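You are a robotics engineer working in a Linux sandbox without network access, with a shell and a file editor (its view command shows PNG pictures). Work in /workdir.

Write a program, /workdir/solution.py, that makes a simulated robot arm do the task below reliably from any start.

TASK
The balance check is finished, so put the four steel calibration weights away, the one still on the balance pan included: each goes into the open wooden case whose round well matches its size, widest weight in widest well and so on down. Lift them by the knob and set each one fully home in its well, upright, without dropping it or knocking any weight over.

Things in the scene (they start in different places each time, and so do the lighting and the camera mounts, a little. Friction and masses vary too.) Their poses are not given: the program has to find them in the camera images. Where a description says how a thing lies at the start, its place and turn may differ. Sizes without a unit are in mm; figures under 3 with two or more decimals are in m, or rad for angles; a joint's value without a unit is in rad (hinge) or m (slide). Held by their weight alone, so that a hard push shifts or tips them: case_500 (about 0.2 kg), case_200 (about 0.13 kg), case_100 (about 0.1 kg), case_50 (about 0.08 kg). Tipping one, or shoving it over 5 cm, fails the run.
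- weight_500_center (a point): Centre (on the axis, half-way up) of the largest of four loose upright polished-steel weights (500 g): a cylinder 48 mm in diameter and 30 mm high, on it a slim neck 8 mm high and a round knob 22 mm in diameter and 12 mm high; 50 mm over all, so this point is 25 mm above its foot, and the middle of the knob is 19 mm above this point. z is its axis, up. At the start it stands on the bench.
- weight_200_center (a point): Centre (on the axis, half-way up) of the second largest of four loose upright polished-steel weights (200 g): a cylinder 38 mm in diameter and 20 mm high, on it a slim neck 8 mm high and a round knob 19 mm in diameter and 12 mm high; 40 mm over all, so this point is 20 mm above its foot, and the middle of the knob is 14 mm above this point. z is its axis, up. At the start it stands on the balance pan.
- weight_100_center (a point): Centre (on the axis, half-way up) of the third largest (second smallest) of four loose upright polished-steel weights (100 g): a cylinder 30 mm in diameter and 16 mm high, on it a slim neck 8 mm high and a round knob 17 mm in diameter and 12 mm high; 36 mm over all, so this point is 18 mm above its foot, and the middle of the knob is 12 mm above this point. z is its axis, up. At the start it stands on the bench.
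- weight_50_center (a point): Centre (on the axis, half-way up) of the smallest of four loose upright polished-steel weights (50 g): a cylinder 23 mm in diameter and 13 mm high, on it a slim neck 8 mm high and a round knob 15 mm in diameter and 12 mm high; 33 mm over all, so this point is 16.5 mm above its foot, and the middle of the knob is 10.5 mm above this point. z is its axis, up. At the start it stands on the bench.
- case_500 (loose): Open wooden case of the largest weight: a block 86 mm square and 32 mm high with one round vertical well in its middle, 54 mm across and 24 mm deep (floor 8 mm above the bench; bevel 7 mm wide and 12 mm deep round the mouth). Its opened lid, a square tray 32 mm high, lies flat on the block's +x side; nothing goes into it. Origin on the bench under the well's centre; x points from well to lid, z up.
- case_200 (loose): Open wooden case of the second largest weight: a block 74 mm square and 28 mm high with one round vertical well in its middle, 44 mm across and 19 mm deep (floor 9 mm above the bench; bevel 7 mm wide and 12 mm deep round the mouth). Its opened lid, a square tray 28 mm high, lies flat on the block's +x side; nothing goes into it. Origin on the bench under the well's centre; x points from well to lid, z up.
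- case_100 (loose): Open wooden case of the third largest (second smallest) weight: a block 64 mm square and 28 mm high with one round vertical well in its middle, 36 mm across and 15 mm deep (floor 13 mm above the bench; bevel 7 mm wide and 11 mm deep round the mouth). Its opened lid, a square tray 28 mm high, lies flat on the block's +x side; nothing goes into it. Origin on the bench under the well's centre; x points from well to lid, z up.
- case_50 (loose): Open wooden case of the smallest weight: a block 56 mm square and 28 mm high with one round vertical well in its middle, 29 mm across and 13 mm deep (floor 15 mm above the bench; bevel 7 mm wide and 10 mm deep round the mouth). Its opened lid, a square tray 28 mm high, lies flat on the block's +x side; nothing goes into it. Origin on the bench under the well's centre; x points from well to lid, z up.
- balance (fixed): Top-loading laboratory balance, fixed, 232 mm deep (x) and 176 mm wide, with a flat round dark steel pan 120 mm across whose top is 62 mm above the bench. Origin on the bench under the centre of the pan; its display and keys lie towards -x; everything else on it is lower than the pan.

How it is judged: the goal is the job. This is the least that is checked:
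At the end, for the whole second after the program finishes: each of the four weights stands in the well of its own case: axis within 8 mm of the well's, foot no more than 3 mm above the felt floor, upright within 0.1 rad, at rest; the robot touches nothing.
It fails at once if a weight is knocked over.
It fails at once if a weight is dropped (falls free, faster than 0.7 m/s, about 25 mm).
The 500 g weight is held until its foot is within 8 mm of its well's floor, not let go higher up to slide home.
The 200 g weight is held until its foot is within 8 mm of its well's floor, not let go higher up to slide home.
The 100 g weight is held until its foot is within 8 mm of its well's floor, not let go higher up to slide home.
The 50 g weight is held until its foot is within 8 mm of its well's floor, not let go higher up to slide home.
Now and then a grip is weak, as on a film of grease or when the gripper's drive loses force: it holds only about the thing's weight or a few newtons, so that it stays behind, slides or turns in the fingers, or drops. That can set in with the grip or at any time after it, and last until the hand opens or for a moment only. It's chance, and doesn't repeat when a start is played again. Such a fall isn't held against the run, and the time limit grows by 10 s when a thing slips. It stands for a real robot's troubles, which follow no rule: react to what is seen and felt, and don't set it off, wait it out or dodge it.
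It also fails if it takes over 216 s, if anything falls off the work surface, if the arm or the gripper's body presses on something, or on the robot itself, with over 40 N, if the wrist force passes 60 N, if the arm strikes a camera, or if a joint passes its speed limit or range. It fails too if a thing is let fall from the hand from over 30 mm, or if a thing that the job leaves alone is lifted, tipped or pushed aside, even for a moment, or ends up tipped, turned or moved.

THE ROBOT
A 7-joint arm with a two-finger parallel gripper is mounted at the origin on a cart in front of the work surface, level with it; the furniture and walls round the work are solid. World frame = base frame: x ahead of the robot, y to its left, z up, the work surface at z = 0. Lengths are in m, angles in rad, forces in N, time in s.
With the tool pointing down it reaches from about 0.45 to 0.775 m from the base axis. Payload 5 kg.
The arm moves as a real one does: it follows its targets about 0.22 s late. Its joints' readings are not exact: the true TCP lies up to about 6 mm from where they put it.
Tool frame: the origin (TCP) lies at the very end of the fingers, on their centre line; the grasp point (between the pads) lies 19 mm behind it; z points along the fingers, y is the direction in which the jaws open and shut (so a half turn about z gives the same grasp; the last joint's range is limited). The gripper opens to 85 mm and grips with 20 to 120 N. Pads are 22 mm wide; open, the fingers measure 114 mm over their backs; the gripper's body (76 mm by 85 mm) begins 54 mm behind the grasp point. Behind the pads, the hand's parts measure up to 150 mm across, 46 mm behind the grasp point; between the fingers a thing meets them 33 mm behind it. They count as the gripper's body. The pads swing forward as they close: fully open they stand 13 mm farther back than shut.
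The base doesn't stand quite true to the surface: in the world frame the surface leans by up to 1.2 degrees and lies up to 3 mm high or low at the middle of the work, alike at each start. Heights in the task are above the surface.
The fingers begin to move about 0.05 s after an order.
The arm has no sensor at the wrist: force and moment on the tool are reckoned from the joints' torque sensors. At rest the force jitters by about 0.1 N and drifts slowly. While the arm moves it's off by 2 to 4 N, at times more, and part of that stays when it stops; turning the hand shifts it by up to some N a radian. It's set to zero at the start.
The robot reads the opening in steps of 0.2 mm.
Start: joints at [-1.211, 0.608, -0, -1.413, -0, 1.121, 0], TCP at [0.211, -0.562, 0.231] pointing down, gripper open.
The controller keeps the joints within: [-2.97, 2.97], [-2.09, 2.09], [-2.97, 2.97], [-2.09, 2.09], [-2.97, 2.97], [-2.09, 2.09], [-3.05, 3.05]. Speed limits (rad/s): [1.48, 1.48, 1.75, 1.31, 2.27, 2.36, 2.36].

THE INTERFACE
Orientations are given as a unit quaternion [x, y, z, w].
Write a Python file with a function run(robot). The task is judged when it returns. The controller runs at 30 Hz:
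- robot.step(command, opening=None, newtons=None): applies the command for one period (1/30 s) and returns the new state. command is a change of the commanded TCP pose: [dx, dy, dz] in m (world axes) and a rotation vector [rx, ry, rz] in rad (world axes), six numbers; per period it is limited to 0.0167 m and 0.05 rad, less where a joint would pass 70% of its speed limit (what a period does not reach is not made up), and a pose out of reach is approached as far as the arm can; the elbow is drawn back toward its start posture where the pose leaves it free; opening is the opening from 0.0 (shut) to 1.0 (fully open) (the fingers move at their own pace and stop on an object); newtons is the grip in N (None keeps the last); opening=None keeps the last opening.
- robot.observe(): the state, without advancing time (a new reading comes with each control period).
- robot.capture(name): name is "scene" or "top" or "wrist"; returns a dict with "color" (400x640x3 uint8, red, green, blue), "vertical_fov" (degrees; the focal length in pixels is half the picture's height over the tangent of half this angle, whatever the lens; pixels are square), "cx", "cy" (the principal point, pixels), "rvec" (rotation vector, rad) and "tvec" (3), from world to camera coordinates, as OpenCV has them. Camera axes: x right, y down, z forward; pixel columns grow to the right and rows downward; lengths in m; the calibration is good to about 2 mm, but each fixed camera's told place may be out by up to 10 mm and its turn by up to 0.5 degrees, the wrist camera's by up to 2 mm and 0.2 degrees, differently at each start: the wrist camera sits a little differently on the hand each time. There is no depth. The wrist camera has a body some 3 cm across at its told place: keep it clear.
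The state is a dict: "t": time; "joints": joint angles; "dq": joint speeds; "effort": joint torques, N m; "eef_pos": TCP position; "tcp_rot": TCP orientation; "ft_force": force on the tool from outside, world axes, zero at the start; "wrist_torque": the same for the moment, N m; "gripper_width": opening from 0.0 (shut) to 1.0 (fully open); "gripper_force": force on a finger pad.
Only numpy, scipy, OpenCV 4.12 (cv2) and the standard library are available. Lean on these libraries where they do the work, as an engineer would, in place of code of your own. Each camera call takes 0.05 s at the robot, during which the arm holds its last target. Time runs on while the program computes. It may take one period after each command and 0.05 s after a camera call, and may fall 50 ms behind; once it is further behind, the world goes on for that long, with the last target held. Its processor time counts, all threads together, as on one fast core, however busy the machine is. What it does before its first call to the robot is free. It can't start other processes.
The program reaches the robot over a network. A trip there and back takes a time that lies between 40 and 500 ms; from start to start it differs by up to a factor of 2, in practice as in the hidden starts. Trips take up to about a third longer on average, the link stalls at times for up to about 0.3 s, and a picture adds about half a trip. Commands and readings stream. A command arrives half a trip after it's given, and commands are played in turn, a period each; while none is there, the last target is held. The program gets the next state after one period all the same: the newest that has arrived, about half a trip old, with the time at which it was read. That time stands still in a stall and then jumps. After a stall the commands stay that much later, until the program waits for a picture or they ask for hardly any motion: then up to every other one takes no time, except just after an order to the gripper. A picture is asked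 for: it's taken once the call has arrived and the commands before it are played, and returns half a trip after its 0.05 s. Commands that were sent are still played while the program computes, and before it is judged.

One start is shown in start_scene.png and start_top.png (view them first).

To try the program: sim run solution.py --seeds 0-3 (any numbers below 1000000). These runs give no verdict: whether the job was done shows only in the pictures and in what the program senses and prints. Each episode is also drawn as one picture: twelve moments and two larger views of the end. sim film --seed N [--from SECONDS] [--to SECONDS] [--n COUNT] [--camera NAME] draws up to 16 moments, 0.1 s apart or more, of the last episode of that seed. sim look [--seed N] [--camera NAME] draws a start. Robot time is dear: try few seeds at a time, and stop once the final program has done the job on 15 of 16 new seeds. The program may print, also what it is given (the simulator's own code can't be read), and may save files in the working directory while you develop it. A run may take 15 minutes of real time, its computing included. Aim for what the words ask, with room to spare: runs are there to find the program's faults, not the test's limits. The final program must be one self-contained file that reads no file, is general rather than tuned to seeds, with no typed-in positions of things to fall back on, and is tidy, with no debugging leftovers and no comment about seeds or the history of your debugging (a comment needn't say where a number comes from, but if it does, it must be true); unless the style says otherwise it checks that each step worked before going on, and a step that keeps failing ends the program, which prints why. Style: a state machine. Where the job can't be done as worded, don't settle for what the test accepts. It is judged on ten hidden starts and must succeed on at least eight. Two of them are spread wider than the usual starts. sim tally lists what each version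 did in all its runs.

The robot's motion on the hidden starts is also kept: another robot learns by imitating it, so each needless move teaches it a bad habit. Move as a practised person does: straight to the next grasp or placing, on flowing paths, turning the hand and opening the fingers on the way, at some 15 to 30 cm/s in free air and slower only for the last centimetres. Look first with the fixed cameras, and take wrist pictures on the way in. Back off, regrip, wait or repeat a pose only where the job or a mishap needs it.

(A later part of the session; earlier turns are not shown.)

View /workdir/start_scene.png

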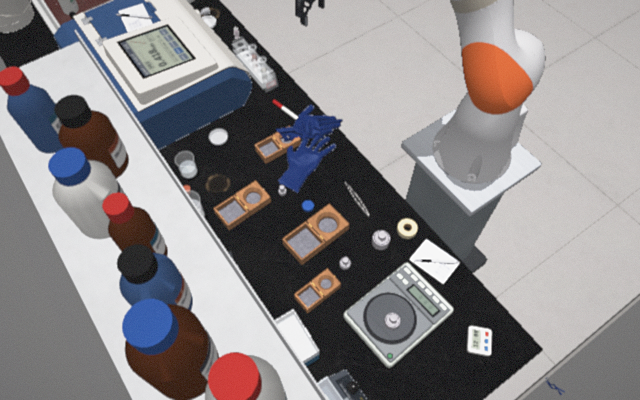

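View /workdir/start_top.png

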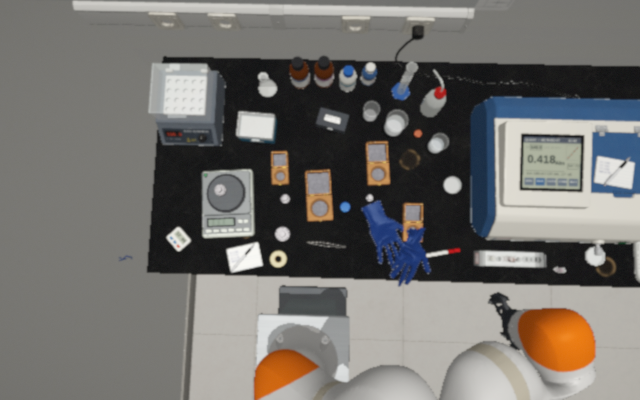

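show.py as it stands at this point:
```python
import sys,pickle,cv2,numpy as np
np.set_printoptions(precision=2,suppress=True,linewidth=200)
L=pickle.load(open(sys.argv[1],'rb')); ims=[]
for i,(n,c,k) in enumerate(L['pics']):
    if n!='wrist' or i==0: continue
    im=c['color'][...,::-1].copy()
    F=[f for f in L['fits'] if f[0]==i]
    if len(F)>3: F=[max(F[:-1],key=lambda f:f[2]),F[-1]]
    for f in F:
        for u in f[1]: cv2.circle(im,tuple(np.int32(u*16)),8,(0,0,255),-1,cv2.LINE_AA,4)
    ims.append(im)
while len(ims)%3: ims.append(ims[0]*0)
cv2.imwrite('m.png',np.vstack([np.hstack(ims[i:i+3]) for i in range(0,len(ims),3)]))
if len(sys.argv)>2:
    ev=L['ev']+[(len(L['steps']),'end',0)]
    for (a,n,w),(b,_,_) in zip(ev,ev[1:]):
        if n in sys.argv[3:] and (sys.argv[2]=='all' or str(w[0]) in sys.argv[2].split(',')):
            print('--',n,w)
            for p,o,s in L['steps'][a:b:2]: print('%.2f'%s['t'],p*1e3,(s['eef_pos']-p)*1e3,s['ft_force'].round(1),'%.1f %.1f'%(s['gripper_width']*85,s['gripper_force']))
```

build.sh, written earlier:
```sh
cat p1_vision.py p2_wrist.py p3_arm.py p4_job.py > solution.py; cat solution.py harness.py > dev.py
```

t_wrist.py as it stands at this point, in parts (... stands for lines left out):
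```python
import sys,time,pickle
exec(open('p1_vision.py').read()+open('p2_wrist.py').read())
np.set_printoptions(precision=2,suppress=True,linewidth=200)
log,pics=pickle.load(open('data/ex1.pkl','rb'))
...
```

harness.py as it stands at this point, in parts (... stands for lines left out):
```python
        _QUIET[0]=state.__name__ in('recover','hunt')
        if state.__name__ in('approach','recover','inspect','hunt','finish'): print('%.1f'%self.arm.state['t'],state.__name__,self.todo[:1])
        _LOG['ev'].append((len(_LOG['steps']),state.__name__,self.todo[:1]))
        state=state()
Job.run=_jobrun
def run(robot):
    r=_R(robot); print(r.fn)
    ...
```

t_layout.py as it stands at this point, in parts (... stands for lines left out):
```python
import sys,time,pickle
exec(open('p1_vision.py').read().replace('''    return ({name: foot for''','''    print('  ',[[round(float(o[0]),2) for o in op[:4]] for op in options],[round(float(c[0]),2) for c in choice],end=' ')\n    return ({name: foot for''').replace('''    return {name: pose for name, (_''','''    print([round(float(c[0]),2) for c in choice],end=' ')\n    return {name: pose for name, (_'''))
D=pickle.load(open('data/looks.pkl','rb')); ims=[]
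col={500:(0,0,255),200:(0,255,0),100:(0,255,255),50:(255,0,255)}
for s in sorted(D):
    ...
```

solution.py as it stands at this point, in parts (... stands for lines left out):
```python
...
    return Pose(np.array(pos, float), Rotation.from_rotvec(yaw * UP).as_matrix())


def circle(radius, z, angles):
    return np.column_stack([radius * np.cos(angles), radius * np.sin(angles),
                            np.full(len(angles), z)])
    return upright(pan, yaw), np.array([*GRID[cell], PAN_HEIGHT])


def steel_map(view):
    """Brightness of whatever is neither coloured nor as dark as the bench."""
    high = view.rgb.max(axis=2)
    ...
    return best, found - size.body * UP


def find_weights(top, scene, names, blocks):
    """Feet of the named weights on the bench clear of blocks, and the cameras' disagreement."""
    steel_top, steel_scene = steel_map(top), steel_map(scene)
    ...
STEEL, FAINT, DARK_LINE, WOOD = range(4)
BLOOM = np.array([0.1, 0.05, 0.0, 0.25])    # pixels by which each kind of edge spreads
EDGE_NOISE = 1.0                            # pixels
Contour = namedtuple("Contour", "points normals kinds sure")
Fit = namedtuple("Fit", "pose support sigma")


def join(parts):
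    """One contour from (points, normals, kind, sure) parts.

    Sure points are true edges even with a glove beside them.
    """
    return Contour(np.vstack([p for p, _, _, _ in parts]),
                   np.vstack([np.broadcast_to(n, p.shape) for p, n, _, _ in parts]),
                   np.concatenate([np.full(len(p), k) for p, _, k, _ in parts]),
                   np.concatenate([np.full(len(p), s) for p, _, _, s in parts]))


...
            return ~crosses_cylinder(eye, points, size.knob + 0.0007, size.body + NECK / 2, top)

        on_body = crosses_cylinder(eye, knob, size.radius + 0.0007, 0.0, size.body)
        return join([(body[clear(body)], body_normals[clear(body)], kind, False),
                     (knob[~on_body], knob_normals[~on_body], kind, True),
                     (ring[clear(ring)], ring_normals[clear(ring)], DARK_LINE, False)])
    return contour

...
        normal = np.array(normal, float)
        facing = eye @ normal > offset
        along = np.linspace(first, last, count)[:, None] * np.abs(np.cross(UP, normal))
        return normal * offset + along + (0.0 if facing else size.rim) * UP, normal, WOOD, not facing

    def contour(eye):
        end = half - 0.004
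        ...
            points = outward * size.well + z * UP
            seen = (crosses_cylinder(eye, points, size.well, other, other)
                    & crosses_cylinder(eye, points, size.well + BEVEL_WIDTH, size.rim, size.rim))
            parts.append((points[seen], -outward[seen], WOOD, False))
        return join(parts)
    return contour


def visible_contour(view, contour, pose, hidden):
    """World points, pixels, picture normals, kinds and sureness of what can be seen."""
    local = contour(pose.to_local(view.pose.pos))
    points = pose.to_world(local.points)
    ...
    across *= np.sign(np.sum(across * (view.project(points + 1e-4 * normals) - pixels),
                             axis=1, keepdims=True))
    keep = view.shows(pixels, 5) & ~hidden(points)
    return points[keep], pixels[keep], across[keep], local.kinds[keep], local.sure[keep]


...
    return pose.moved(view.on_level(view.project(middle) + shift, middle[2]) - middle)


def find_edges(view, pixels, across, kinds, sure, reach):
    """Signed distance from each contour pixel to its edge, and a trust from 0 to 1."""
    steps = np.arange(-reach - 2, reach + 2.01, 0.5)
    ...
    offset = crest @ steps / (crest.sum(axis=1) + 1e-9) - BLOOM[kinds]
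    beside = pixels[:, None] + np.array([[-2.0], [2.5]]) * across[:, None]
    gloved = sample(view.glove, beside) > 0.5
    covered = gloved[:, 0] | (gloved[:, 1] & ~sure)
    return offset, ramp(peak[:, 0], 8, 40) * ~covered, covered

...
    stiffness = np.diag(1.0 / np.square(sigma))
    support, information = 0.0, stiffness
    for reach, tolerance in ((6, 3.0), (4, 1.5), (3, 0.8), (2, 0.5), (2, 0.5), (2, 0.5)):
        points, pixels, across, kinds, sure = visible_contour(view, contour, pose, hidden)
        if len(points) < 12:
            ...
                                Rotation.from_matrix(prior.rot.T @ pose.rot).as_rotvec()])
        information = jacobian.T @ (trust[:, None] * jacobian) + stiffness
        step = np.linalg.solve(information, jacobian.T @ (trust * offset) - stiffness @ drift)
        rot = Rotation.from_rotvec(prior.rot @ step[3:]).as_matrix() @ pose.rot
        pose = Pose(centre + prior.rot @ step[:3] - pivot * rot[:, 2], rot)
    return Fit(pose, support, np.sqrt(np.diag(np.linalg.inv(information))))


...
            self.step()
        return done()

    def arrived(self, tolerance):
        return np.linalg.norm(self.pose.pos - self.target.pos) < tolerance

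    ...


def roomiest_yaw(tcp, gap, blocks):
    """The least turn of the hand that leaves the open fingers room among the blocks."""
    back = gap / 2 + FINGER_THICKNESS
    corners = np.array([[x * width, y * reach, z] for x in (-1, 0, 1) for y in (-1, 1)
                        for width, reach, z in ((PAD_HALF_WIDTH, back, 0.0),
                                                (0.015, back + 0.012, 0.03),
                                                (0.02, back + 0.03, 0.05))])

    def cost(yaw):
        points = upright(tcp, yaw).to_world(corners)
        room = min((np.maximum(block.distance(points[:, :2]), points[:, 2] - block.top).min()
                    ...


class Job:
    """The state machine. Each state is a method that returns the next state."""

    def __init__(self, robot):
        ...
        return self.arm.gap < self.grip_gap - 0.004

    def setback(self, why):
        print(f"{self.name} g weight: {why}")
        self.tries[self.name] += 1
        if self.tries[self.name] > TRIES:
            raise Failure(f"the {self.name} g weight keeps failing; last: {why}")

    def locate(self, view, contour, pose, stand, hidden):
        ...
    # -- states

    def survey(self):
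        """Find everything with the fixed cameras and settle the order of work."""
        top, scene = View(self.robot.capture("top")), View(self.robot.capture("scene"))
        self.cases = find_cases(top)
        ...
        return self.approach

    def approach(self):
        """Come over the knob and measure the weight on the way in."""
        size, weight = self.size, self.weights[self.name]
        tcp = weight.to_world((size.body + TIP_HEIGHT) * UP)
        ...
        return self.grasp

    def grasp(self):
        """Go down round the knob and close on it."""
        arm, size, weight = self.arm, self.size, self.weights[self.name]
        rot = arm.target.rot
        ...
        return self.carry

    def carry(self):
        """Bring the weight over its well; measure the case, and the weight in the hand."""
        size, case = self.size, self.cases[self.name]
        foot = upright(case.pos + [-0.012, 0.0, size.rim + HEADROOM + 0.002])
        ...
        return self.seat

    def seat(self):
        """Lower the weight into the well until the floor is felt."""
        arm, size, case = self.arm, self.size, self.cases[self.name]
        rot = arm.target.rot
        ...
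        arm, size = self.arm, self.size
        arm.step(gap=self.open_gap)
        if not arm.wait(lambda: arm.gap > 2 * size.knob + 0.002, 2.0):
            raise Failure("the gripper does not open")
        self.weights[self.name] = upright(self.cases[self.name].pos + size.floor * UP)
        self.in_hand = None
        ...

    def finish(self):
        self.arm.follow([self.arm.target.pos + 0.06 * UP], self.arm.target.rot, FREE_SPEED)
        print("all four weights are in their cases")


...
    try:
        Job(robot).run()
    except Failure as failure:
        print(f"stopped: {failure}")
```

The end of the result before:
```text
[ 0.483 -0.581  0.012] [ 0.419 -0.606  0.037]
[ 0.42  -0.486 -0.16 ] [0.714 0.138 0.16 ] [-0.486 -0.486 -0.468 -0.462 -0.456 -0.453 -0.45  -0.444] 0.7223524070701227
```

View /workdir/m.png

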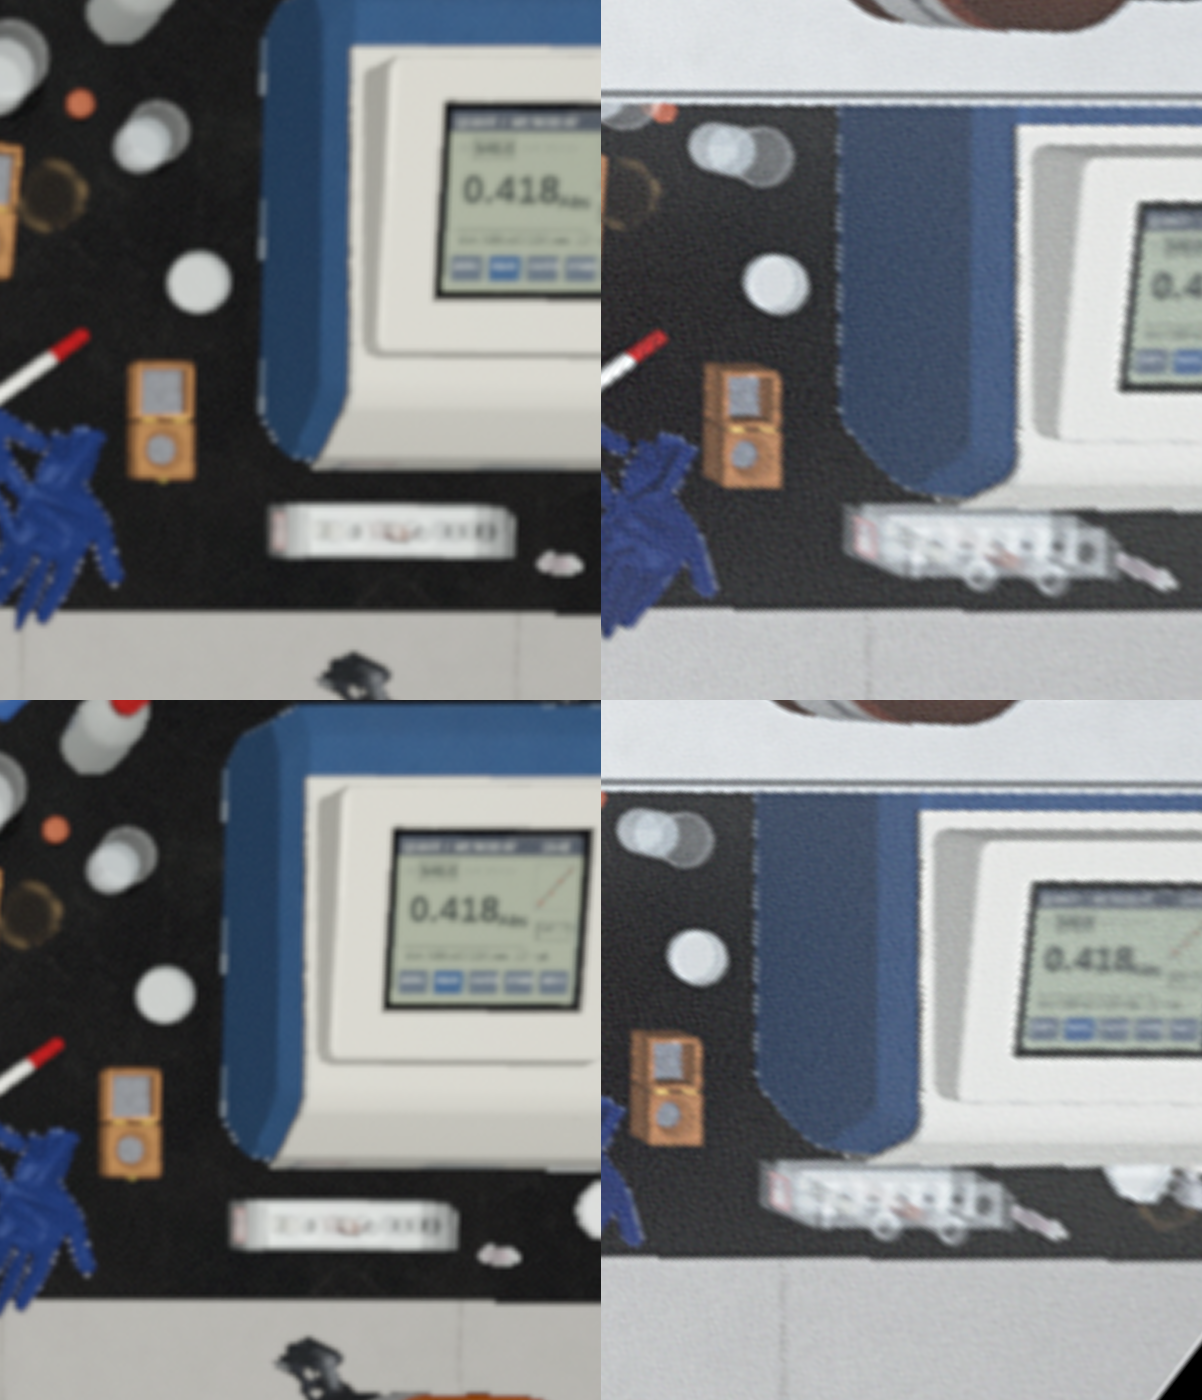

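```bash
cd /workdir; python3 - <<'E'
s=open('p1_vision.py').read()
s=s.replace('''def steel_map(view):''','''def find_bulky(top):
    """Blocks for whatever is so broad that it may well be tall."""
    filled = (top.pale > bench_level(top) + 70) | (np.abs(top.warm) > 25)
    plan = np.uint8(plan_view(top, np.float32(filled), 0.0) > 0.5)
    plan = cv2.morphologyEx(plan, cv2.MORPH_CLOSE, np.ones((3, 3), np.uint8))
    plan = cv2.morphologyEx(plan, cv2.MORPH_OPEN, np.ones((71, 71), np.uint8))
    count, labels = cv2.connectedComponents(plan)
    blocks = []
    for label in range(1, count):
        cells = GRID[labels == label]
        low, high = cells.min(axis=0), cells.max(axis=0)
        blocks.append(Block(upright([*(low + high) / 2, 0]), (high - low) / 2, 0.0, 0.25))
    return blocks


def steel_map(view):''')
s=s.replace("def find_weights(top, scene, names, blocks):","def find_weights(top, scene, names, blocks):")
open('p1_vision.py','w').write(s)

s=open('p2_wrist.py').read()
s=s.replace('''BLOOM =''','''# Where a contour point is a true edge: not beside a glove, anywhere, only beside a glove.
BARE, ANYWHERE, GLOVED = range(3)
BLOOM =''')
s=s.replace('"points normals kinds sure"','"points normals kinds rules"')
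s=s.replace('''    """One contour from (points, normals, kind, sure) parts.

    Sure points are true edges even with a glove beside them.
    """''','''    """One contour from (points, normals, kind, rule) parts."""''')
s=s.replace("np.concatenate([np.full(len(p), s) for p, _, _, s in parts])","np.concatenate([np.broadcast_to(r, len(p)) for p, _, _, r in parts])")
s=s.replace('''kind, False),
                     (knob[~on_body], knob_normals[~on_body], kind, True),''','''kind, BARE),
                     (knob, knob_normals, kind, np.where(on_body, GLOVED, ANYWHERE)),''').replace("DARK_LINE, False","DARK_LINE, BARE").replace("WOOD, False","WOOD, BARE")
s=s.replace('''        return normal * offset + along + (0.0 if facing else size.rim) * UP, normal, WOOD, not facing
''','''        z, rule = (0.0, BARE) if facing else (size.rim, ANYWHERE)
        return normal * offset + along + z * UP, normal, WOOD, rule
''')
s=s.replace("and sureness of","and rules of").replace("local.sure","local.rules").replace("kinds, sure","kinds, rules")
s=s.replace("covered = gloved[:, 0] | (gloved[:, 1] & ~sure)","covered = gloved[:, 0] | np.where(gloved[:, 1], rules == BARE, rules == GLOVED)")
open('p2_wrist.py','w').write(s)

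s=open('p3_arm.py').read()
a=s.index('    back = gap / 2');b=s.index('    def cost(yaw)')
s=s[:a]+'''    back = gap / 2 + FINGER_THICKNESS
    corners = np.array([[x * width, y * reach, z] for x in (-1, 0, 1) for y in (-1, 1)
                        for width, reach, z in ((PAD_HALF_WIDTH, back, 0.0),
                                                (0.015, back + 0.012, 0.03),
                                                (0.02, 0.068, 0.06))] + [[0.1, -0.02, 0.125]])

'''+s[b:]
s=s.replace("leaves the open fingers room among the blocks","leaves fingers and camera room among the blocks")
s=s.replace('''    def arrived(self''','''    def pause(self, seconds):
        self.wait(lambda: False, seconds)

    def grip(self, newtons):
        """Close the jaws and wait until they have stopped."""
        start, gaps = self.gap, {}

        def stopped():
            gaps[self.state["t"]] = self.gap
            last = list(gaps.values())[-2:]
            return self.gap < start - 0.002 and np.ptp(last) < 0.0005

        self.step(gap=0.0, newtons=newtons)
        self.wait(stopped, 2.5)

    def arrived(self''')
open('p3_arm.py','w').write(s)
E
cat > p4_job.py <<'E'
# ------------------------------------------------------------------- the job

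FREE_SPEED, NEAR_SPEED, SEAT_SPEED, FEEL_SPEED = 0.27, 0.14, 0.09, 0.004
LIFT_OFF = 0.018        # straight up before any move sideways
HEADROOM = 0.016        # over whatever is passed
LOW_CLUTTER = 0.040     # height allowed for the odds and ends on the bench
TIP_HEIGHT = 0.006      # of the fingertips over a weight's shoulder
KNOB_ROOM = 0.009       # between the knob and each open pad
GRIP = 22.0             # N; light, so that the knob slides before a press gets hard
PAD_GIVE = 0.0015       # by which the jaws' reading falls short of the knob
TOUCH, BLOCKED = 4.5, 10.0      # N upward: on the floor; stopped short of it
FLOOR_DOUBT = 0.003     # the floor is looked for this far either side of where it was seen
FEEL_LEAD = 0.0018      # the target's greatest lead on the newest reading, near the floor
GOOD_FIT = 0.45
TRIES = 6


def knob_height(size):
    return size.body + NECK + KNOB / 2


class Job:
    """The state machine. Each state is a method that returns the next state."""

    def __init__(self, robot):
        self.robot = robot
        self.arm = Arm(robot)
        self.out_of_view = self.arm.target
        self.bench = Bench()
        self.cases, self.weights, self.balance, self.bulky = {}, {}, None, []
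        self.unseen = []            # poses that only the fixed cameras have given
        self.sighted = False        # whether the wrist camera has measured anything yet
        self.todo = []
        self.tries = dict.fromkeys(SIZES, 0)
        self.in_hand = None         # pose of the held weight in the hand's frame
        self.grip_gap = None
        self.jaw_centre = 0.0       # where the wrist camera sees the middle of the jaws, in y
        self.free_force = 0.0       # upward force reading with nothing pressed
        self.dead_ends = []         # blocks on spots where no weight turned out to be

    def run(self):
        state = self.survey
        while state:
            state = state()

    # -- what is known

    @property
    def name(self):
        return self.todo[0]

    @property
    def size(self):
        return SIZES[self.name]

    @property
    def open_gap(self):
        return 2 * (self.size.knob + KNOB_ROOM)

    def furniture(self):
        return [balance_block(self.balance),
                *(case_block(SIZES[name], pose) for name, pose in self.cases.items())]

    def other_weights(self):
        return [weight_block(SIZES[name], pose) for name, pose in self.weights.items()
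                if name != self.name]

    def yaw_at(self, foot):
        tcp = foot + (self.size.body + TIP_HEIGHT) * UP
        return roomiest_yaw(tcp, self.open_gap,
                            self.furniture() + self.other_weights() + self.bulky)

    def is_home(self):
        """Whether the present weight was last seen standing on the floor of its well."""
        weight = self.weights[self.name]
        miss = weight.pos - self.cases[self.name].pos - self.size.floor * UP
        return np.hypot(*miss[:2]) < 0.005 and abs(miss[2]) < FLOOR_DOUBT and weight.tilt < 0.08

    def slipped_out(self):
        """Follow the weight while it is held; True once the jaws have closed past its knob."""
        if self.arm.gap > self.grip_gap - 0.001:
            self.weights[self.name] = self.arm.pose @ self.in_hand
        return self.arm.gap < self.grip_gap - 0.004

    def setback(self, why, state):
        print(f"{self.name} g weight: {why}")
        self.tries[self.name] += 1
        if self.tries[self.name] > TRIES:
            raise Failure(f"the {self.name} g weight keeps failing; last: {why}")
        return state

    # -- measuring with the wrist camera

    def locate(self, view, contour, pose, stand, hidden):
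        """Fit a thing that stands at a height over the bench; updates pose and says if it could."""
        z, spread = self.bench.height(pose.pos)
        guess = upright([*pose.pos[:2], z + stand], pose.yaw)
        for reach in (0.012, 0.035) if self.sighted else (0.03, 0.045):
            start = search(view, contour, guess, reach, hidden)
            start = search(view, contour, start, 0.004, hidden)
            fit = refine(view, contour, start, start,
                         [0.01, 0.01, spread, 0.008, 0.008, 0.1], hidden)
            if fit.support > GOOD_FIT:
                break
        else:
            return False
        self.bench.learn(pose.pos, fit.pose.pos[2] - stand, fit.sigma[2])
        if any(pose is other for other in self.unseen):
            # The fixed cameras' error is much the same for all that is still unseen.
            self.unseen = [other for other in self.unseen if other is not pose]
            shift = (fit.pose.pos - pose.pos)[:2] * (0.5 if self.sighted else 1.0)
            for other in self.unseen:
                raised = PAN_HEIGHT if other is self.weights[ON_PAN] else 0.0
                other.pos = np.append(other.pos[:2] + shift,
                                      self.bench.height(other.pos)[0] + raised)
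        pose.pos, pose.rot = fit.pose.pos, upright(fit.pose.pos, fit.pose.yaw).rot
        self.sighted = True
        return True

    def locate_case(self, view, weight, fingers):
        """Fit the present case, leaving out what the weight and the fingers hide."""
        eye = weight.to_local(view.pose.pos)

        def hidden(points):
            return fingers(points) | crosses_weight(eye, weight.to_local(points), self.size, 0.0015)

        return self.locate(view, case_contour(self.size), self.cases[self.name], 0.0, hidden)

    def fit_held(self, view, hand, fingers):
        """The weight's pose between the fingers, where it may have slid or swung."""
        contour, pivot = weight_contour(self.size, FAINT), knob_height(self.size)
        held = hand @ self.in_hand
        firm = refine(view, contour, search(view, contour, held, 0.004, fingers), held,
                      [0.0005, 0.002, 0.0015, 0.005, 0.02, 0.01], fingers, pivot)
        if firm.support > 0.8:
            self.jaw_centre = hand.to_local(firm.pose.to_world(pivot * UP))[1]
            return firm.pose
        held = held.moved(hand.rot[:, 1]
                          * (self.jaw_centre - hand.to_local(held.to_world(pivot * UP))[1]))
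        fits = []
        for slide, swing in itertools.product((0.0, 0.004, 0.008, 0.012), (-0.3, 0.0, 0.3)):
            start = swung(held, swing * hand.rot[:, 1], pivot).moved(-slide * hand.rot[:, 2])
            fits.append(refine(view, contour, search(view, contour, start, 0.003, fingers), start,
                               [0.002, 0.002, 0.004, 0.01, 0.2, 0.01], fingers, pivot))
        loose = max(fits, key=lambda fit: fit.support)
        if loose.support > max(firm.support + 0.15, GOOD_FIT):
            print(f"{self.name} g weight: it has shifted in the fingers")
            return loose.pose
        return firm.pose if firm.support > 0.3 else held

    def fit_stray(self, view, near, fingers):
        """The weight's pose after a fall, on the bench or on anything else; None if not seen."""
        size, bench = self.size, self.bench.height(near)[0]
        contour, middle = weight_contour(size, FAINT), size.body / 2
        others = self.other_weights()

        def attempt(stand, lean):
            start = swung(upright([*near[:2], bench + stand]), lean, middle)
            start = search(view, contour, start, 0.06, fingers)
            start = search(view, contour, start, 0.005, fingers)
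            fit = refine(view, contour, start, start,
                         [0.01, 0.01, 0.01, 0.15, 0.15, 0.01], fingers, middle)
            taken = any(block.distance(fit.pose.pos[:2]) < 0 for block in others)
            return Fit(fit.pose, 0.0 if taken else fit.support, fit.sigma)

        level = [(stand, np.zeros(3)) for stand in (0.0, 0.014, 0.03, PAN_HEIGHT)]
        leaning = itertools.product((0.008, 0.028),
                                    circle(0.45, 0.0, np.linspace(0, 2 * np.pi, 6, endpoint=False)))
        fits = []
        for starts in level, leaning:
            fits += itertools.starmap(attempt, starts)
            best = max(fits, key=lambda fit: fit.support)
            if best.support > 0.75:
                break
        return best.pose if best.support > 0.55 else None

    # -- moving

    def travel(self, goal, gap=None):
        """Arch over to a pose, with or without the weight. False if it slips out on the way."""
        start, blocks = self.arm.target.pos, self.furniture() + self.other_weights()
        if self.in_hand is None:
            blocks.append(weight_block(self.size, self.weights[self.name]))
            return self.arm.follow(route(start, goal.pos, blocks, 0.0, 0.0),
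                                   goal.rot, FREE_SPEED, 0.012, gap)
        return self.arm.follow(route(start, goal.pos, blocks, self.size.radius, -self.in_hand.pos[2]),
                               goal.rot, FREE_SPEED, 0.012, alarm=self.slipped_out)

    def look(self):
        """A wrist picture, the hand's pose in it and a test for what the fingers hide."""
        view, hand = self.arm.look()
        self.free_force = self.arm.lift_force
        return view, hand, behind_fingers(view, hand, self.arm.gap)

    def open_jaws(self):
        self.arm.step(gap=self.open_gap)
        if not self.arm.wait(lambda: self.arm.gap > 2 * self.size.knob + 0.002, 3.0):
            raise Failure("the gripper does not open")
        self.in_hand = None

    # -- states

    def survey(self):
        """Find everything with the fixed cameras and settle the order of work."""
        top, scene = View(self.robot.capture("top")), View(self.robot.capture("scene"))
        self.cases = find_cases(top)
        self.balance, on_pan = find_balance(top)
        self.bulky = find_bulky(top)
        feet, disagreement = find_weights(top, scene, [name for name in SIZES if name != ON_PAN],
                                          self.furniture())
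        self.weights = {name: upright(foot) for name, foot in {**feet, ON_PAN: on_pan}.items()}
        self.unseen = [self.balance, *self.cases.values(), *self.weights.values()]
        for pose in self.unseen:
            pose.pos = pose.pos + disagreement / 2

        def empty_travel(order):
            return sum(np.linalg.norm(self.cases[a].pos - self.weights[b].pos)
                       for a, b in zip(order, order[1:]))

        # The largest goes first: it is the easiest to measure and the most in the way.
        first, *rest = SIZES
        self.todo = min(([first, *order] for order in itertools.permutations(rest)),
                        key=empty_travel)
        return self.approach

    def approach(self):
        """Come over the knob and measure the weight on the way in."""
        weight = self.weights[self.name]
        above = weight.pos + (weight_height(self.size) + 0.028) * UP
        self.travel(upright(above, self.yaw_at(weight.pos)), self.open_gap)
        view, _, fingers = self.look()
        kind, stand = (FAINT, PAN_HEIGHT) if self.name == ON_PAN else (STEEL, 0.0)
        if not self.locate(view, weight_contour(self.size, kind), weight, stand, fingers):
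            return self.setback("not where it was expected", self.hunt)
        return self.grasp

    def grasp(self):
        """Go down round the knob and close on it."""
        arm, size, weight = self.arm, self.size, self.weights[self.name]
        rot = leaning_like(weight) @ upright(weight.pos, self.yaw_at(weight.pos)).rot
        tcp = weight.to_world((size.body + TIP_HEIGHT) * UP) - rot[:, 1] * self.jaw_centre
        arm.follow([tcp + 0.024 * rot[:, 2], tcp], rot, NEAR_SPEED, 0.005)
        arm.pause(0.2)      # the arm trails its target; the fingers hardly do
        arm.grip(GRIP)
        if abs(arm.gap + PAD_GIVE - 2 * size.knob) > 0.003:
            why = f"the jaws closed to {arm.gap * 1000:.1f} mm, which is not its knob"
            self.open_jaws()
            return self.setback(why, self.hunt)
        self.grip_gap = arm.gap
        self.in_hand = arm.pose.inverse() @ Pose(weight.pos, rot)
        return self.seat if self.is_home() else self.carry

    def carry(self):
        """Bring the weight over its well; measure the case, and the weight in the hand."""
        size, case = self.size, self.cases[self.name]
        foot = upright(case.pos + (size.rim + HEADROOM + 0.002) * UP,
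                       self.yaw_at(case.pos + size.floor * UP))
        foot = foot.moved(-0.008 * foot.rot[:, 0])      # a little short, to see into the well
        if not self.travel(foot @ self.in_hand.inverse()):
            return self.setback("it slipped out of the fingers", self.hunt)
        view, hand, fingers = self.look()
        if self.slipped_out():
            return self.setback("it slipped out of the fingers", self.hunt)
        held = self.fit_held(view, hand, fingers)
        self.in_hand = hand.inverse() @ held
        if self.in_hand.tilt < 0.05:
            self.in_hand = upright(self.in_hand.pos)
        if not self.locate_case(view, held, fingers):
            return self.setback("its case could not be made out", self.carry)
        return self.seat

    def seat(self):
        """Lower the weight into the well until the floor is felt."""
        arm, size, case = self.arm, self.size, self.cases[self.name]
        yaw = (arm.target @ self.in_hand).yaw
        home = upright(case.pos + size.floor * UP, yaw) @ self.in_hand.inverse()

        def height():
            return arm.pose.pos[2] - home.pos[2]

        def pressed():
            needed = TOUCH if height() < FLOOR_DOUBT else BLOCKED
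            return arm.lift_force - self.free_force > needed

        def interrupted():
            return self.slipped_out() or pressed()

        if not self.is_home():
            mouth = home.pos + (size.rim - size.floor + 0.004) * UP
            arm.follow([mouth, home.pos + 0.001 * UP], home.rot, SEAT_SPEED, 0.005,
                       alarm=interrupted)
        for _ in range(round(6.0 / PERIOD)):
            if interrupted() or height() < -FLOOR_DOUBT:
                break
            room = arm.target.pos[2] - min(home.pos[2] - 0.0006, arm.pose.pos[2] - FEEL_LEAD)
            arm.step(arm.target.moved(-np.clip(room, 0.0, FEEL_SPEED * PERIOD) * UP))

        if self.slipped_out():
            return self.setback("it slipped out of the fingers", self.hunt)
        if height() >= FLOOR_DOUBT:
            return self.setback("it stopped short of the floor", self.carry)
        return self.release if pressed() else self.inspect

    def release(self):
        """Let go of a weight that has been felt to stand on the floor of its well."""
        self.open_jaws()
        return self.next_weight

    def inspect(self):
        """Let go of a weight whose landing was not felt, and see that it is home."""
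        self.open_jaws()
        self.arm.follow([self.arm.target.pos + 0.05 * UP], self.arm.target.rot, NEAR_SPEED)
        view, _, fingers = self.look()
        seen = self.fit_stray(view, self.cases[self.name].pos, fingers)
        if seen:
            self.weights[self.name] = seen
            if self.is_home():
                return self.next_weight
        return self.setback("it is not home", self.grasp if seen else self.hunt)

    def next_weight(self):
        self.weights[self.name] = upright(self.cases[self.name].pos + self.size.floor * UP)
        self.todo.pop(0)
        return self.approach if self.todo else self.finish

    def hunt(self):
        """Go back over the spot where the weight was lost, and find it with the wrist camera."""
        self.in_hand = None
        spot = self.weights[self.name].pos
        ground = max([block.top for block in self.furniture() if block.distance(spot[:2]) < 0.04],
                     default=self.bench.height(spot)[0])
        self.weights[self.name] = upright([*spot[:2], ground])
        above = [*spot[:2], ground + weight_height(self.size) + 0.05]
        self.travel(upright(above, self.arm.target.yaw), self.open_gap)
        view, _, fingers = self.look()
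        seen = self.fit_stray(view, spot, fingers)
        if seen is None:
            self.dead_ends.append(Block(upright(spot), np.zeros(2), 0.015, ground))
            return self.setback("not in the wrist camera's sight", self.resurvey)
        self.weights[self.name] = seen
        if np.linalg.norm(seen.pos - self.cases[self.name].pos) < self.size.side:
            self.locate_case(view, seen, fingers)
        return self.grasp

    def resurvey(self):
        """Swing out of the fixed cameras' sight and look for the weight all over the bench."""
        self.travel(self.out_of_view)
        top, scene = View(self.robot.capture("top")), View(self.robot.capture("scene"))
        feet, disagreement = find_weights(
            top, scene, [self.name], self.furniture() + self.other_weights() + self.dead_ends)
        self.weights[self.name] = upright(feet[self.name] + disagreement / 2)
        return self.hunt

    def finish(self):
        """Lift the fingers clear of the last knob."""
        self.arm.follow([self.arm.target.pos + 0.06 * UP], self.arm.target.rot, FREE_SPEED)
        if not self.arm.wait(lambda: self.arm.arrived(0.02), 2.0):
            raise Failure("the hand did not lift clear")
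        print("all four weights are in their cases")


def run(robot):
    try:
        Job(robot).run()
    except Failure as failure:
        print(f"stopped: {failure}")
E
python3 - <<'E'
s=open('p1_vision.py').read()
s=s.replace('''def circle(radius''','''def swung(pose, turn, pivot):
    """A pose turned by a rotation vector about the point that far up its axis."""
    rot = Rotation.from_rotvec(turn).as_matrix() @ pose.rot
    return Pose(pose.to_world(pivot * UP) - pivot * rot[:, 2], rot)


def leaning_like(pose):
    """The least rotation that takes the vertical to a pose's axis; none for a slight lean."""
    if pose.tilt < 0.06:
        return np.eye(3)
    return Rotation.align_vectors(pose.rot[:, 2], UP)[0].as_matrix()


def circle(radius''')
open('p1_vision.py','w').write(s)
s=open('p2_wrist.py').read()
s=s.replace('''        rot = Rotation.from_rotvec(prior.rot @ step[3:]).as_matrix() @ pose.rot
        pose = Pose(centre + prior.rot @ step[:3] - pivot * rot[:, 2], rot)
''','''        pose = swung(pose, prior.rot @ step[3:], pivot).moved(prior.rot @ step[:3])
''')
open('p2_wrist.py','w').write(s)
s=open('harness.py').read()
s=s.replace("        state=state()\n","""        n=state.__name__; state=state()
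        if n=='seat': print('    seat: foot-floor %.2f  F %.1f'%(1e3*((self.arm.pose@self.in_hand).pos[2]-self.cases[self.name].pos[2]-self.size.floor),self.arm.lift_force-self.free_force))
        if n=='grasp': print('    grip %.1f F %.1f yaw %.2f'%(self.arm.gap*1e3,self.arm.state['gripper_force'],self.arm.target.yaw))
        if n in('hunt','inspect') and self.todo: print('    stray',self.weights[self.name].pos*1e3,'tilt %.2f'%self.weights[self.name].tilt,[round(float(f[2]),2) for f in _LOG['fits'] if f[0]==len(_LOG['pics'])-1])
""")
open('harness.py','w').write(s)
E
sh build.sh; python3 - <<'E'
import pickle
exec(open('solution.py').read())
np.set_printoptions(precision=3,suppress=True)
D=pickle.load(open('data/looks.pkl','rb'))
for s in sorted(D): print(s,[(b.pose.pos[:2]-b.half,b.pose.pos[:2]+b.half) for b in find_bulky(View(D[s]['top']))])
E
sim run dev.py --seeds 38 | tee out.txt;  python3 show.py $(grep -o 'data/run.*pkl' out.txt)
```

View /workdir/m.png

```text
0 [(array([ 0.15 , -0.624]), array([ 0.273, -0.132])), (array([0.15 , 0.105]), array([0.273, 0.399])), (array([0.15 , 0.363]), array([0.999, 0.717])), (array([ 0.432, -0.72 ]), array([ 0.921, -0.57 ]))]
1 [(array([ 0.15 , -0.636]), array([ 0.288, -0.144])), (array([0.15 , 0.087]), array([0.288, 0.39 ])), (array([ 0.45, -0.72]), array([ 0.93 , -0.582])), (array([0.837, 0.357]), array([0.999, 0.6  ]))]
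2 [(array([ 0.15 , -0.645]), array([ 0.285, -0.138])), (array([0.15 , 0.087]), array([0.288, 0.393])), (array([0.15 , 0.351]), array([0.999, 0.717])), (array([ 0.444, -0.72 ]), array([ 0.921, -0.582]))]
3 [(array([ 0.15 , -0.651]), array([ 0.279, -0.156])), (array([0.15 , 0.075]), array([0.279, 0.375])), (array([0.15 , 0.393]), array([0.318, 0.717])), (array([0.333, 0.345]), array([0.999, 0.717])), (array([ 0.45, -0.72]), array([ 0.915, -0.594]))]
4 [(array([ 0.15 , -0.621]), array([ 0.273, -0.132])), (array([0.15 , 0.099]), array([0.273, 0.396])), (array([ 0.432, -0.72 ]), array([ 0.918, -0.573])), (array([0.819, 0.366]), array([0.999, 0.609]))]
5 [(array([ 0.15 , -0.615]), array([ 0.282, -0.105])), (array([0.15 , 0.099]), array([0.282, 0.387])), (array([ 0.432, -0.72 ]), array([ 0.918, -0.564])), (array([0.813, 0.348]), array([0.999, 0.582]))]
6 [(array([ 0.15 , -0.612]), array([ 0.279, -0.135])), (array([0.15 , 0.093]), array([0.282, 0.381])), (array([ 0.432, -0.72 ]), array([ 0.921, -0.612]))]
7 [(array([ 0.15 , -0.627]), array([ 0.273, -0.129])), (array([0.15 , 0.108]), array([0.27 , 0.402])), (array([0.15, 0.42]), array([0.264, 0.687])), (array([0.33 , 0.369]), array([0.999, 0.717])), (array([ 0.435, -0.72 ]), array([ 0.921, -0.573]))]
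8 [(array([ 0.15 , -0.621]), array([ 0.279, -0.129])), (array([0.15 , 0.096]), array([0.279, 0.396])), (array([ 0.435, -0.72 ]), array([ 0.918, -0.564])), (array([0.822, 0.357]), array([0.999, 0.591]))]
9 [(array([ 0.15 , -0.618]), array([ 0.279, -0.135])), (array([0.15 , 0.099]), array([0.282, 0.387])), (array([0.345, 0.351]), array([0.999, 0.717])), (array([ 0.432, -0.72 ]), array([ 0.921, -0.567]))]
10 [(array([ 0.15 , -0.615]), array([ 0.282, -0.123])), (array([0.15 , 0.102]), array([0.282, 0.387])), (array([0.15 , 0.405]), array([0.321, 0.717])), (array([0.336, 0.354]), array([0.999, 0.717])), (array([ 0.432, -0.72 ]), array([ 0.921, -0.561]))]
11 [(array([ 0.15, -0.63]), array([ 0.273, -0.132])), (array([0.15 , 0.102]), array([0.273, 0.399])), (array([0.15, 0.42]), array([0.318, 0.717])), (array([0.333, 0.363]), array([0.999, 0.717])), (array([ 0.435, -0.72 ]), array([ 0.921, -0.564]))]
12 [(array([ 0.15 , -0.612]), array([ 0.282, -0.138])), (array([0.15 , 0.096]), array([0.285, 0.384])), (array([0.15 , 0.402]), array([0.324, 0.717])), (array([0.342, 0.351]), array([0.999, 0.717])), (array([ 0.435, -0.72 ]), array([ 0.921, -0.561]))]
13 [(array([ 0.15 , -0.618]), array([ 0.273, -0.135])), (array([0.15 , 0.105]), array([0.276, 0.393])), (array([0.15 , 0.411]), array([0.315, 0.717])), (array([0.339, 0.372]), array([0.999, 0.717])), (array([ 0.432, -0.72 ]), array([ 0.918, -0.57 ]))]
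14 [(array([ 0.15 , -0.627]), array([ 0.273, -0.099])), (array([0.15 , 0.105]), array([0.273, 0.396])), (array([0.15 , 0.363]), array([0.999, 0.717])), (array([ 0.432, -0.72 ]), array([ 0.918, -0.57 ]))]
15 [(array([ 0.15 , -0.621]), array([ 0.273, -0.132])), (array([0.15 , 0.108]), array([0.276, 0.396])), (array([0.846, 0.375]), array([0.999, 0.606]))]
16 [(array([ 0.15 , -0.612]), array([ 0.282, -0.129])), (array([0.15 , 0.099]), array([0.288, 0.387])), (array([0.15 , 0.408]), array([0.321, 0.717])), (array([0.342, 0.351]), array([0.999, 0.717])), (array([ 0.435, -0.72 ]), array([ 0.921, -0.564]))]
17 [(array([ 0.15 , -0.627]), array([ 0.273, -0.132])), (array([0.15 , 0.108]), array([0.27 , 0.399])), (array([0.837, 0.372]), array([0.999, 0.606]))]
18 [(array([ 0.15 , -0.612]), array([ 0.285, -0.135])), (array([0.15, 0.09]), array([0.285, 0.384])), (array([0.15 , 0.351]), array([0.999, 0.717])), (array([ 0.432, -0.72 ]), array([ 0.921, -0.561]))]
19 [(array([ 0.15 , -0.615]), array([ 0.282, -0.135])), (array([0.15 , 0.093]), array([0.285, 0.384])), (array([ 0.438, -0.72 ]), array([ 0.918, -0.567])), (array([0.816, 0.351]), array([0.999, 0.66 ]))]
20 [(array([ 0.15 , -0.624]), array([ 0.279, -0.102])), (array([0.15 , 0.099]), array([0.999, 0.717]))]
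21 [(array([ 0.15 , -0.612]), array([ 0.282, -0.138])), (array([0.15 , 0.096]), array([0.282, 0.381])), (array([0.15 , 0.405]), array([0.315, 0.717])), (array([0.348, 0.357]), array([0.999, 0.717]))]
22 [(array([ 0.15 , -0.615]), array([ 0.282, -0.135])), (array([0.15 , 0.093]), array([0.285, 0.384])), (array([0.15 , 0.405]), array([0.324, 0.717])), (array([0.339, 0.354]), array([0.999, 0.717])), (array([ 0.438, -0.72 ]), array([ 0.921, -0.564]))]
23 [(array([ 0.15 , -0.618]), array([ 0.282, -0.132])), (array([0.15 , 0.102]), array([0.282, 0.39 ])), (array([0.15 , 0.411]), array([0.324, 0.717])), (array([0.336, 0.354]), array([0.999, 0.717])), (array([ 0.432, -0.72 ]), array([ 0.921, -0.555]))]
24 [(array([ 0.15 , -0.621]), array([ 0.276, -0.132])), (array([0.15 , 0.105]), array([0.279, 0.39 ])), (array([ 0.435, -0.72 ]), array([ 0.921, -0.573])), (array([0.84 , 0.363]), array([0.999, 0.597]))]
25 [(array([ 0.15 , -0.618]), array([ 0.282, -0.129])), (array([0.15 , 0.108]), array([0.282, 0.393])), (array([ 0.441, -0.72 ]), array([ 0.921, -0.564])), (array([0.828, 0.357]), array([0.999, 0.588]))]
26 [(array([ 0.15 , -0.612]), array([ 0.282, -0.138])), (array([0.15 , 0.093]), array([0.282, 0.384])), (array([ 0.429, -0.72 ]), array([ 0.921, -0.612])), (array([0.831, 0.36 ]), array([0.999, 0.591]))]
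27 [(array([ 0.15 , -0.612]), array([ 0.282, -0.135])), (array([0.15 , 0.096]), array([0.285, 0.384])), (array([0.15 , 0.351]), array([0.999, 0.717])), (array([ 0.432, -0.72 ]), array([ 0.921, -0.558]))]
28 [(array([ 0.15 , -0.624]), array([ 0.273, -0.132])), (array([0.15 , 0.105]), array([0.276, 0.396])), (array([0.15 , 0.363]), array([0.999, 0.717])), (array([ 0.435, -0.72 ]), array([ 0.921, -0.57 ]))]
29 [(array([ 0.15 , -0.618]), array([ 0.279, -0.132])), (array([0.15 , 0.099]), array([0.279, 0.39 ])), (array([0.15 , 0.408]), array([0.321, 0.717])), (array([0.333, 0.357]), array([0.999, 0.717])), (array([ 0.429, -0.72 ]), array([ 0.921, -0.567]))]
30 [(array([ 0.15 , -0.618]), array([ 0.282, -0.129])), (array([0.15 , 0.105]), array([0.999, 0.717])), (array([ 0.432, -0.72 ]), array([ 0.918, -0.564]))]
31 [(array([ 0.15 , -0.618]), array([ 0.279, -0.132])), (array([0.15 , 0.105]), array([0.279, 0.393])), (array([0.15 , 0.414]), array([0.321, 0.717])), (array([0.336, 0.351]), array([0.999, 0.717])), (array([ 0.441, -0.72 ]), array([ 0.918, -0.567]))]
32 [(array([ 0.15 , -0.618]), array([ 0.279, -0.132])), (array([0.15 , 0.102]), array([0.279, 0.393])), (array([ 0.435, -0.72 ]), array([ 0.921, -0.567])), (array([0.828, 0.357]), array([0.999, 0.594]))]
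33 [(array([ 0.15 , -0.615]), array([ 0.279, -0.102])), (array([0.15 , 0.093]), array([0.279, 0.384])), (array([0.15 , 0.357]), array([0.999, 0.717])), (array([ 0.435, -0.72 ]), array([ 0.921, -0.57 ]))]
34 [(array([ 0.15 , -0.618]), array([ 0.276, -0.135])), (array([0.15 , 0.105]), array([0.279, 0.387])), (array([0.831, 0.372]), array([0.999, 0.603]))]
35 [(array([ 0.15 , -0.621]), array([ 0.279, -0.132])), (array([0.15 , 0.102]), array([0.279, 0.393]))]
36 [(array([ 0.15 , -0.621]), array([ 0.279, -0.123])), (array([0.15 , 0.096]), array([0.282, 0.393])), (array([0.846, 0.363]), array([0.999, 0.585]))]
37 [(array([ 0.15 , -0.624]), array([ 0.279, -0.132])), (array([0.15, 0.09]), array([0.279, 0.39 ])), (array([ 0.435, -0.72 ]), array([ 0.921, -0.567])), (array([0.828, 0.357]), array([0.999, 0.591]))]
38 [(array([ 0.15 , -0.621]), array([ 0.27 , -0.135])), (array([0.15 , 0.102]), array([0.276, 0.39 ])), (array([ 0.696, -0.72 ]), array([ 0.918, -0.603]))]
39 [(array([ 0.15 , -0.615]), array([ 0.279, -0.135])), (array([0.15 , 0.093]), array([0.282, 0.387])), (array([0.15 , 0.405]), array([0.321, 0.717])), (array([0.339, 0.357]), array([0.999, 0.717])), (array([ 0.429, -0.72 ]), array([ 0.921, -0.564]))]
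40 [(array([ 0.15 , -0.621]), array([ 0.273, -0.135])), (array([0.15 , 0.102]), array([0.276, 0.393])), (array([ 0.432, -0.72 ]), array([ 0.918, -0.573])), (array([0.84 , 0.369]), array([0.999, 0.6  ]))]
41 [(array([ 0.15 , -0.621]), array([ 0.276, -0.132])), (array([0.15 , 0.102]), array([0.279, 0.393])), (array([ 0.435, -0.72 ]), array([ 0.921, -0.576])), (array([0.828, 0.369]), array([0.999, 0.606]))]
42 [(array([ 0.15 , -0.618]), array([ 0.276, -0.138])), (array([0.15 , 0.102]), array([0.279, 0.387]))]
43 [(array([ 0.15 , -0.618]), array([ 0.279, -0.102])), (array([0.15 , 0.102]), array([0.279, 0.393])), (array([0.15 , 0.357]), array([0.999, 0.717])), (array([ 0.429, -0.72 ]), array([ 0.918, -0.567]))]
seed 38: ran (37.98 s, 0.56 s of it while the program computed)
  peaks (forces smoothed over 0.04 s; joint_speed as a share of its limit): {'wrist_N': 18.45, 'joint_speed': 0.53}
  printed:
    data/run_1799226950786203021.pkl
    0.0 approach [500]
        fit [522.76 -27.71   3.6 ] d [ 1.54 -0.56  3.6 ] rot [-0.17 -0.    0.  ] sup 0.98 sz 0.50
        grip 20.6 F 23.0 yaw -0.00
        fit [ 579.94 -339.99   52.96] d [ 0.1  -1.67 -0.09] rot [-0.1  -0.07 -0.  ] sup 0.85 sz 0.90
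        fit [ 591.1  -350.9     7.75] d [1.19 0.18 4.12] rot [0.01 0.   0.7 ] sup 0.97 sz 0.31
        seat: foot-floor -0.19  F 9.7
    10.8 approach [50]
        fit [ 468.96 -239.9     4.13] d [-0.98  0.18 -2.09] rot [0.01 0.09 0.  ] sup 0.86 sz 1.30
        grip 13.6 F 22.8 yaw -0.00
        fit [ 576.94 -218.48   51.28] d [ 0.1   0.35 -0.15] rot [-0.04  0.07  0.  ] sup 0.88 sz 0.73
        fit [ 599.29 -215.13    5.91] d [ 0.02 -0.07 -0.37] rot [-0.19 -0.25 -0.65] sup 1.00 sz 0.40
        seat: foot-floor -2.05  F 7.0
    18.2 approach [100]
        fit [451.42   1.42   2.97] d [ 0.18 -0.02  0.88] rot [-0.06  0.15 -0.  ] sup 0.84 sz 0.73
        grip 15.5 F 22.9 yaw -0.00
        fit [613.17  14.07  49.13] d [-0.19 -0.21 -0.63] rot [ 0.   0.4 -0. ] sup 0.92 sz 0.68
        fit [635.24  15.42   3.69] d [ 0.15 -0.26 -0.63] rot [-0.15 -0.18  1.3 ] sup 0.98 sz 0.34
        seat: foot-floor -1.04  F 5.3
    25.6 approach [200]
        fit [584.37 253.33  63.14] d [ 0.41 -0.11  0.07] rot [0.12 0.03 0.  ] sup 0.74 sz 0.66
        grip 17.5 F 22.6 yaw -0.00
        fit [ 427.07 -439.49   53.13] d [-0.35 -0.01 -0.59] rot [ 0.01  0.44 -0.  ] sup 0.88 sz 0.61
        fit [ 433.02 -454.67    8.94] d [0.77 0.05 1.69] rot [ 0.04 -0.13  1.33] sup 1.00 sz 0.40
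        seat: foot-floor -0.55  F 5.3
    34.8 finish []
    all four weights are in their cases
seed 38 drawn, picture: /workdir/pics/film_9_38.png
1 run
```

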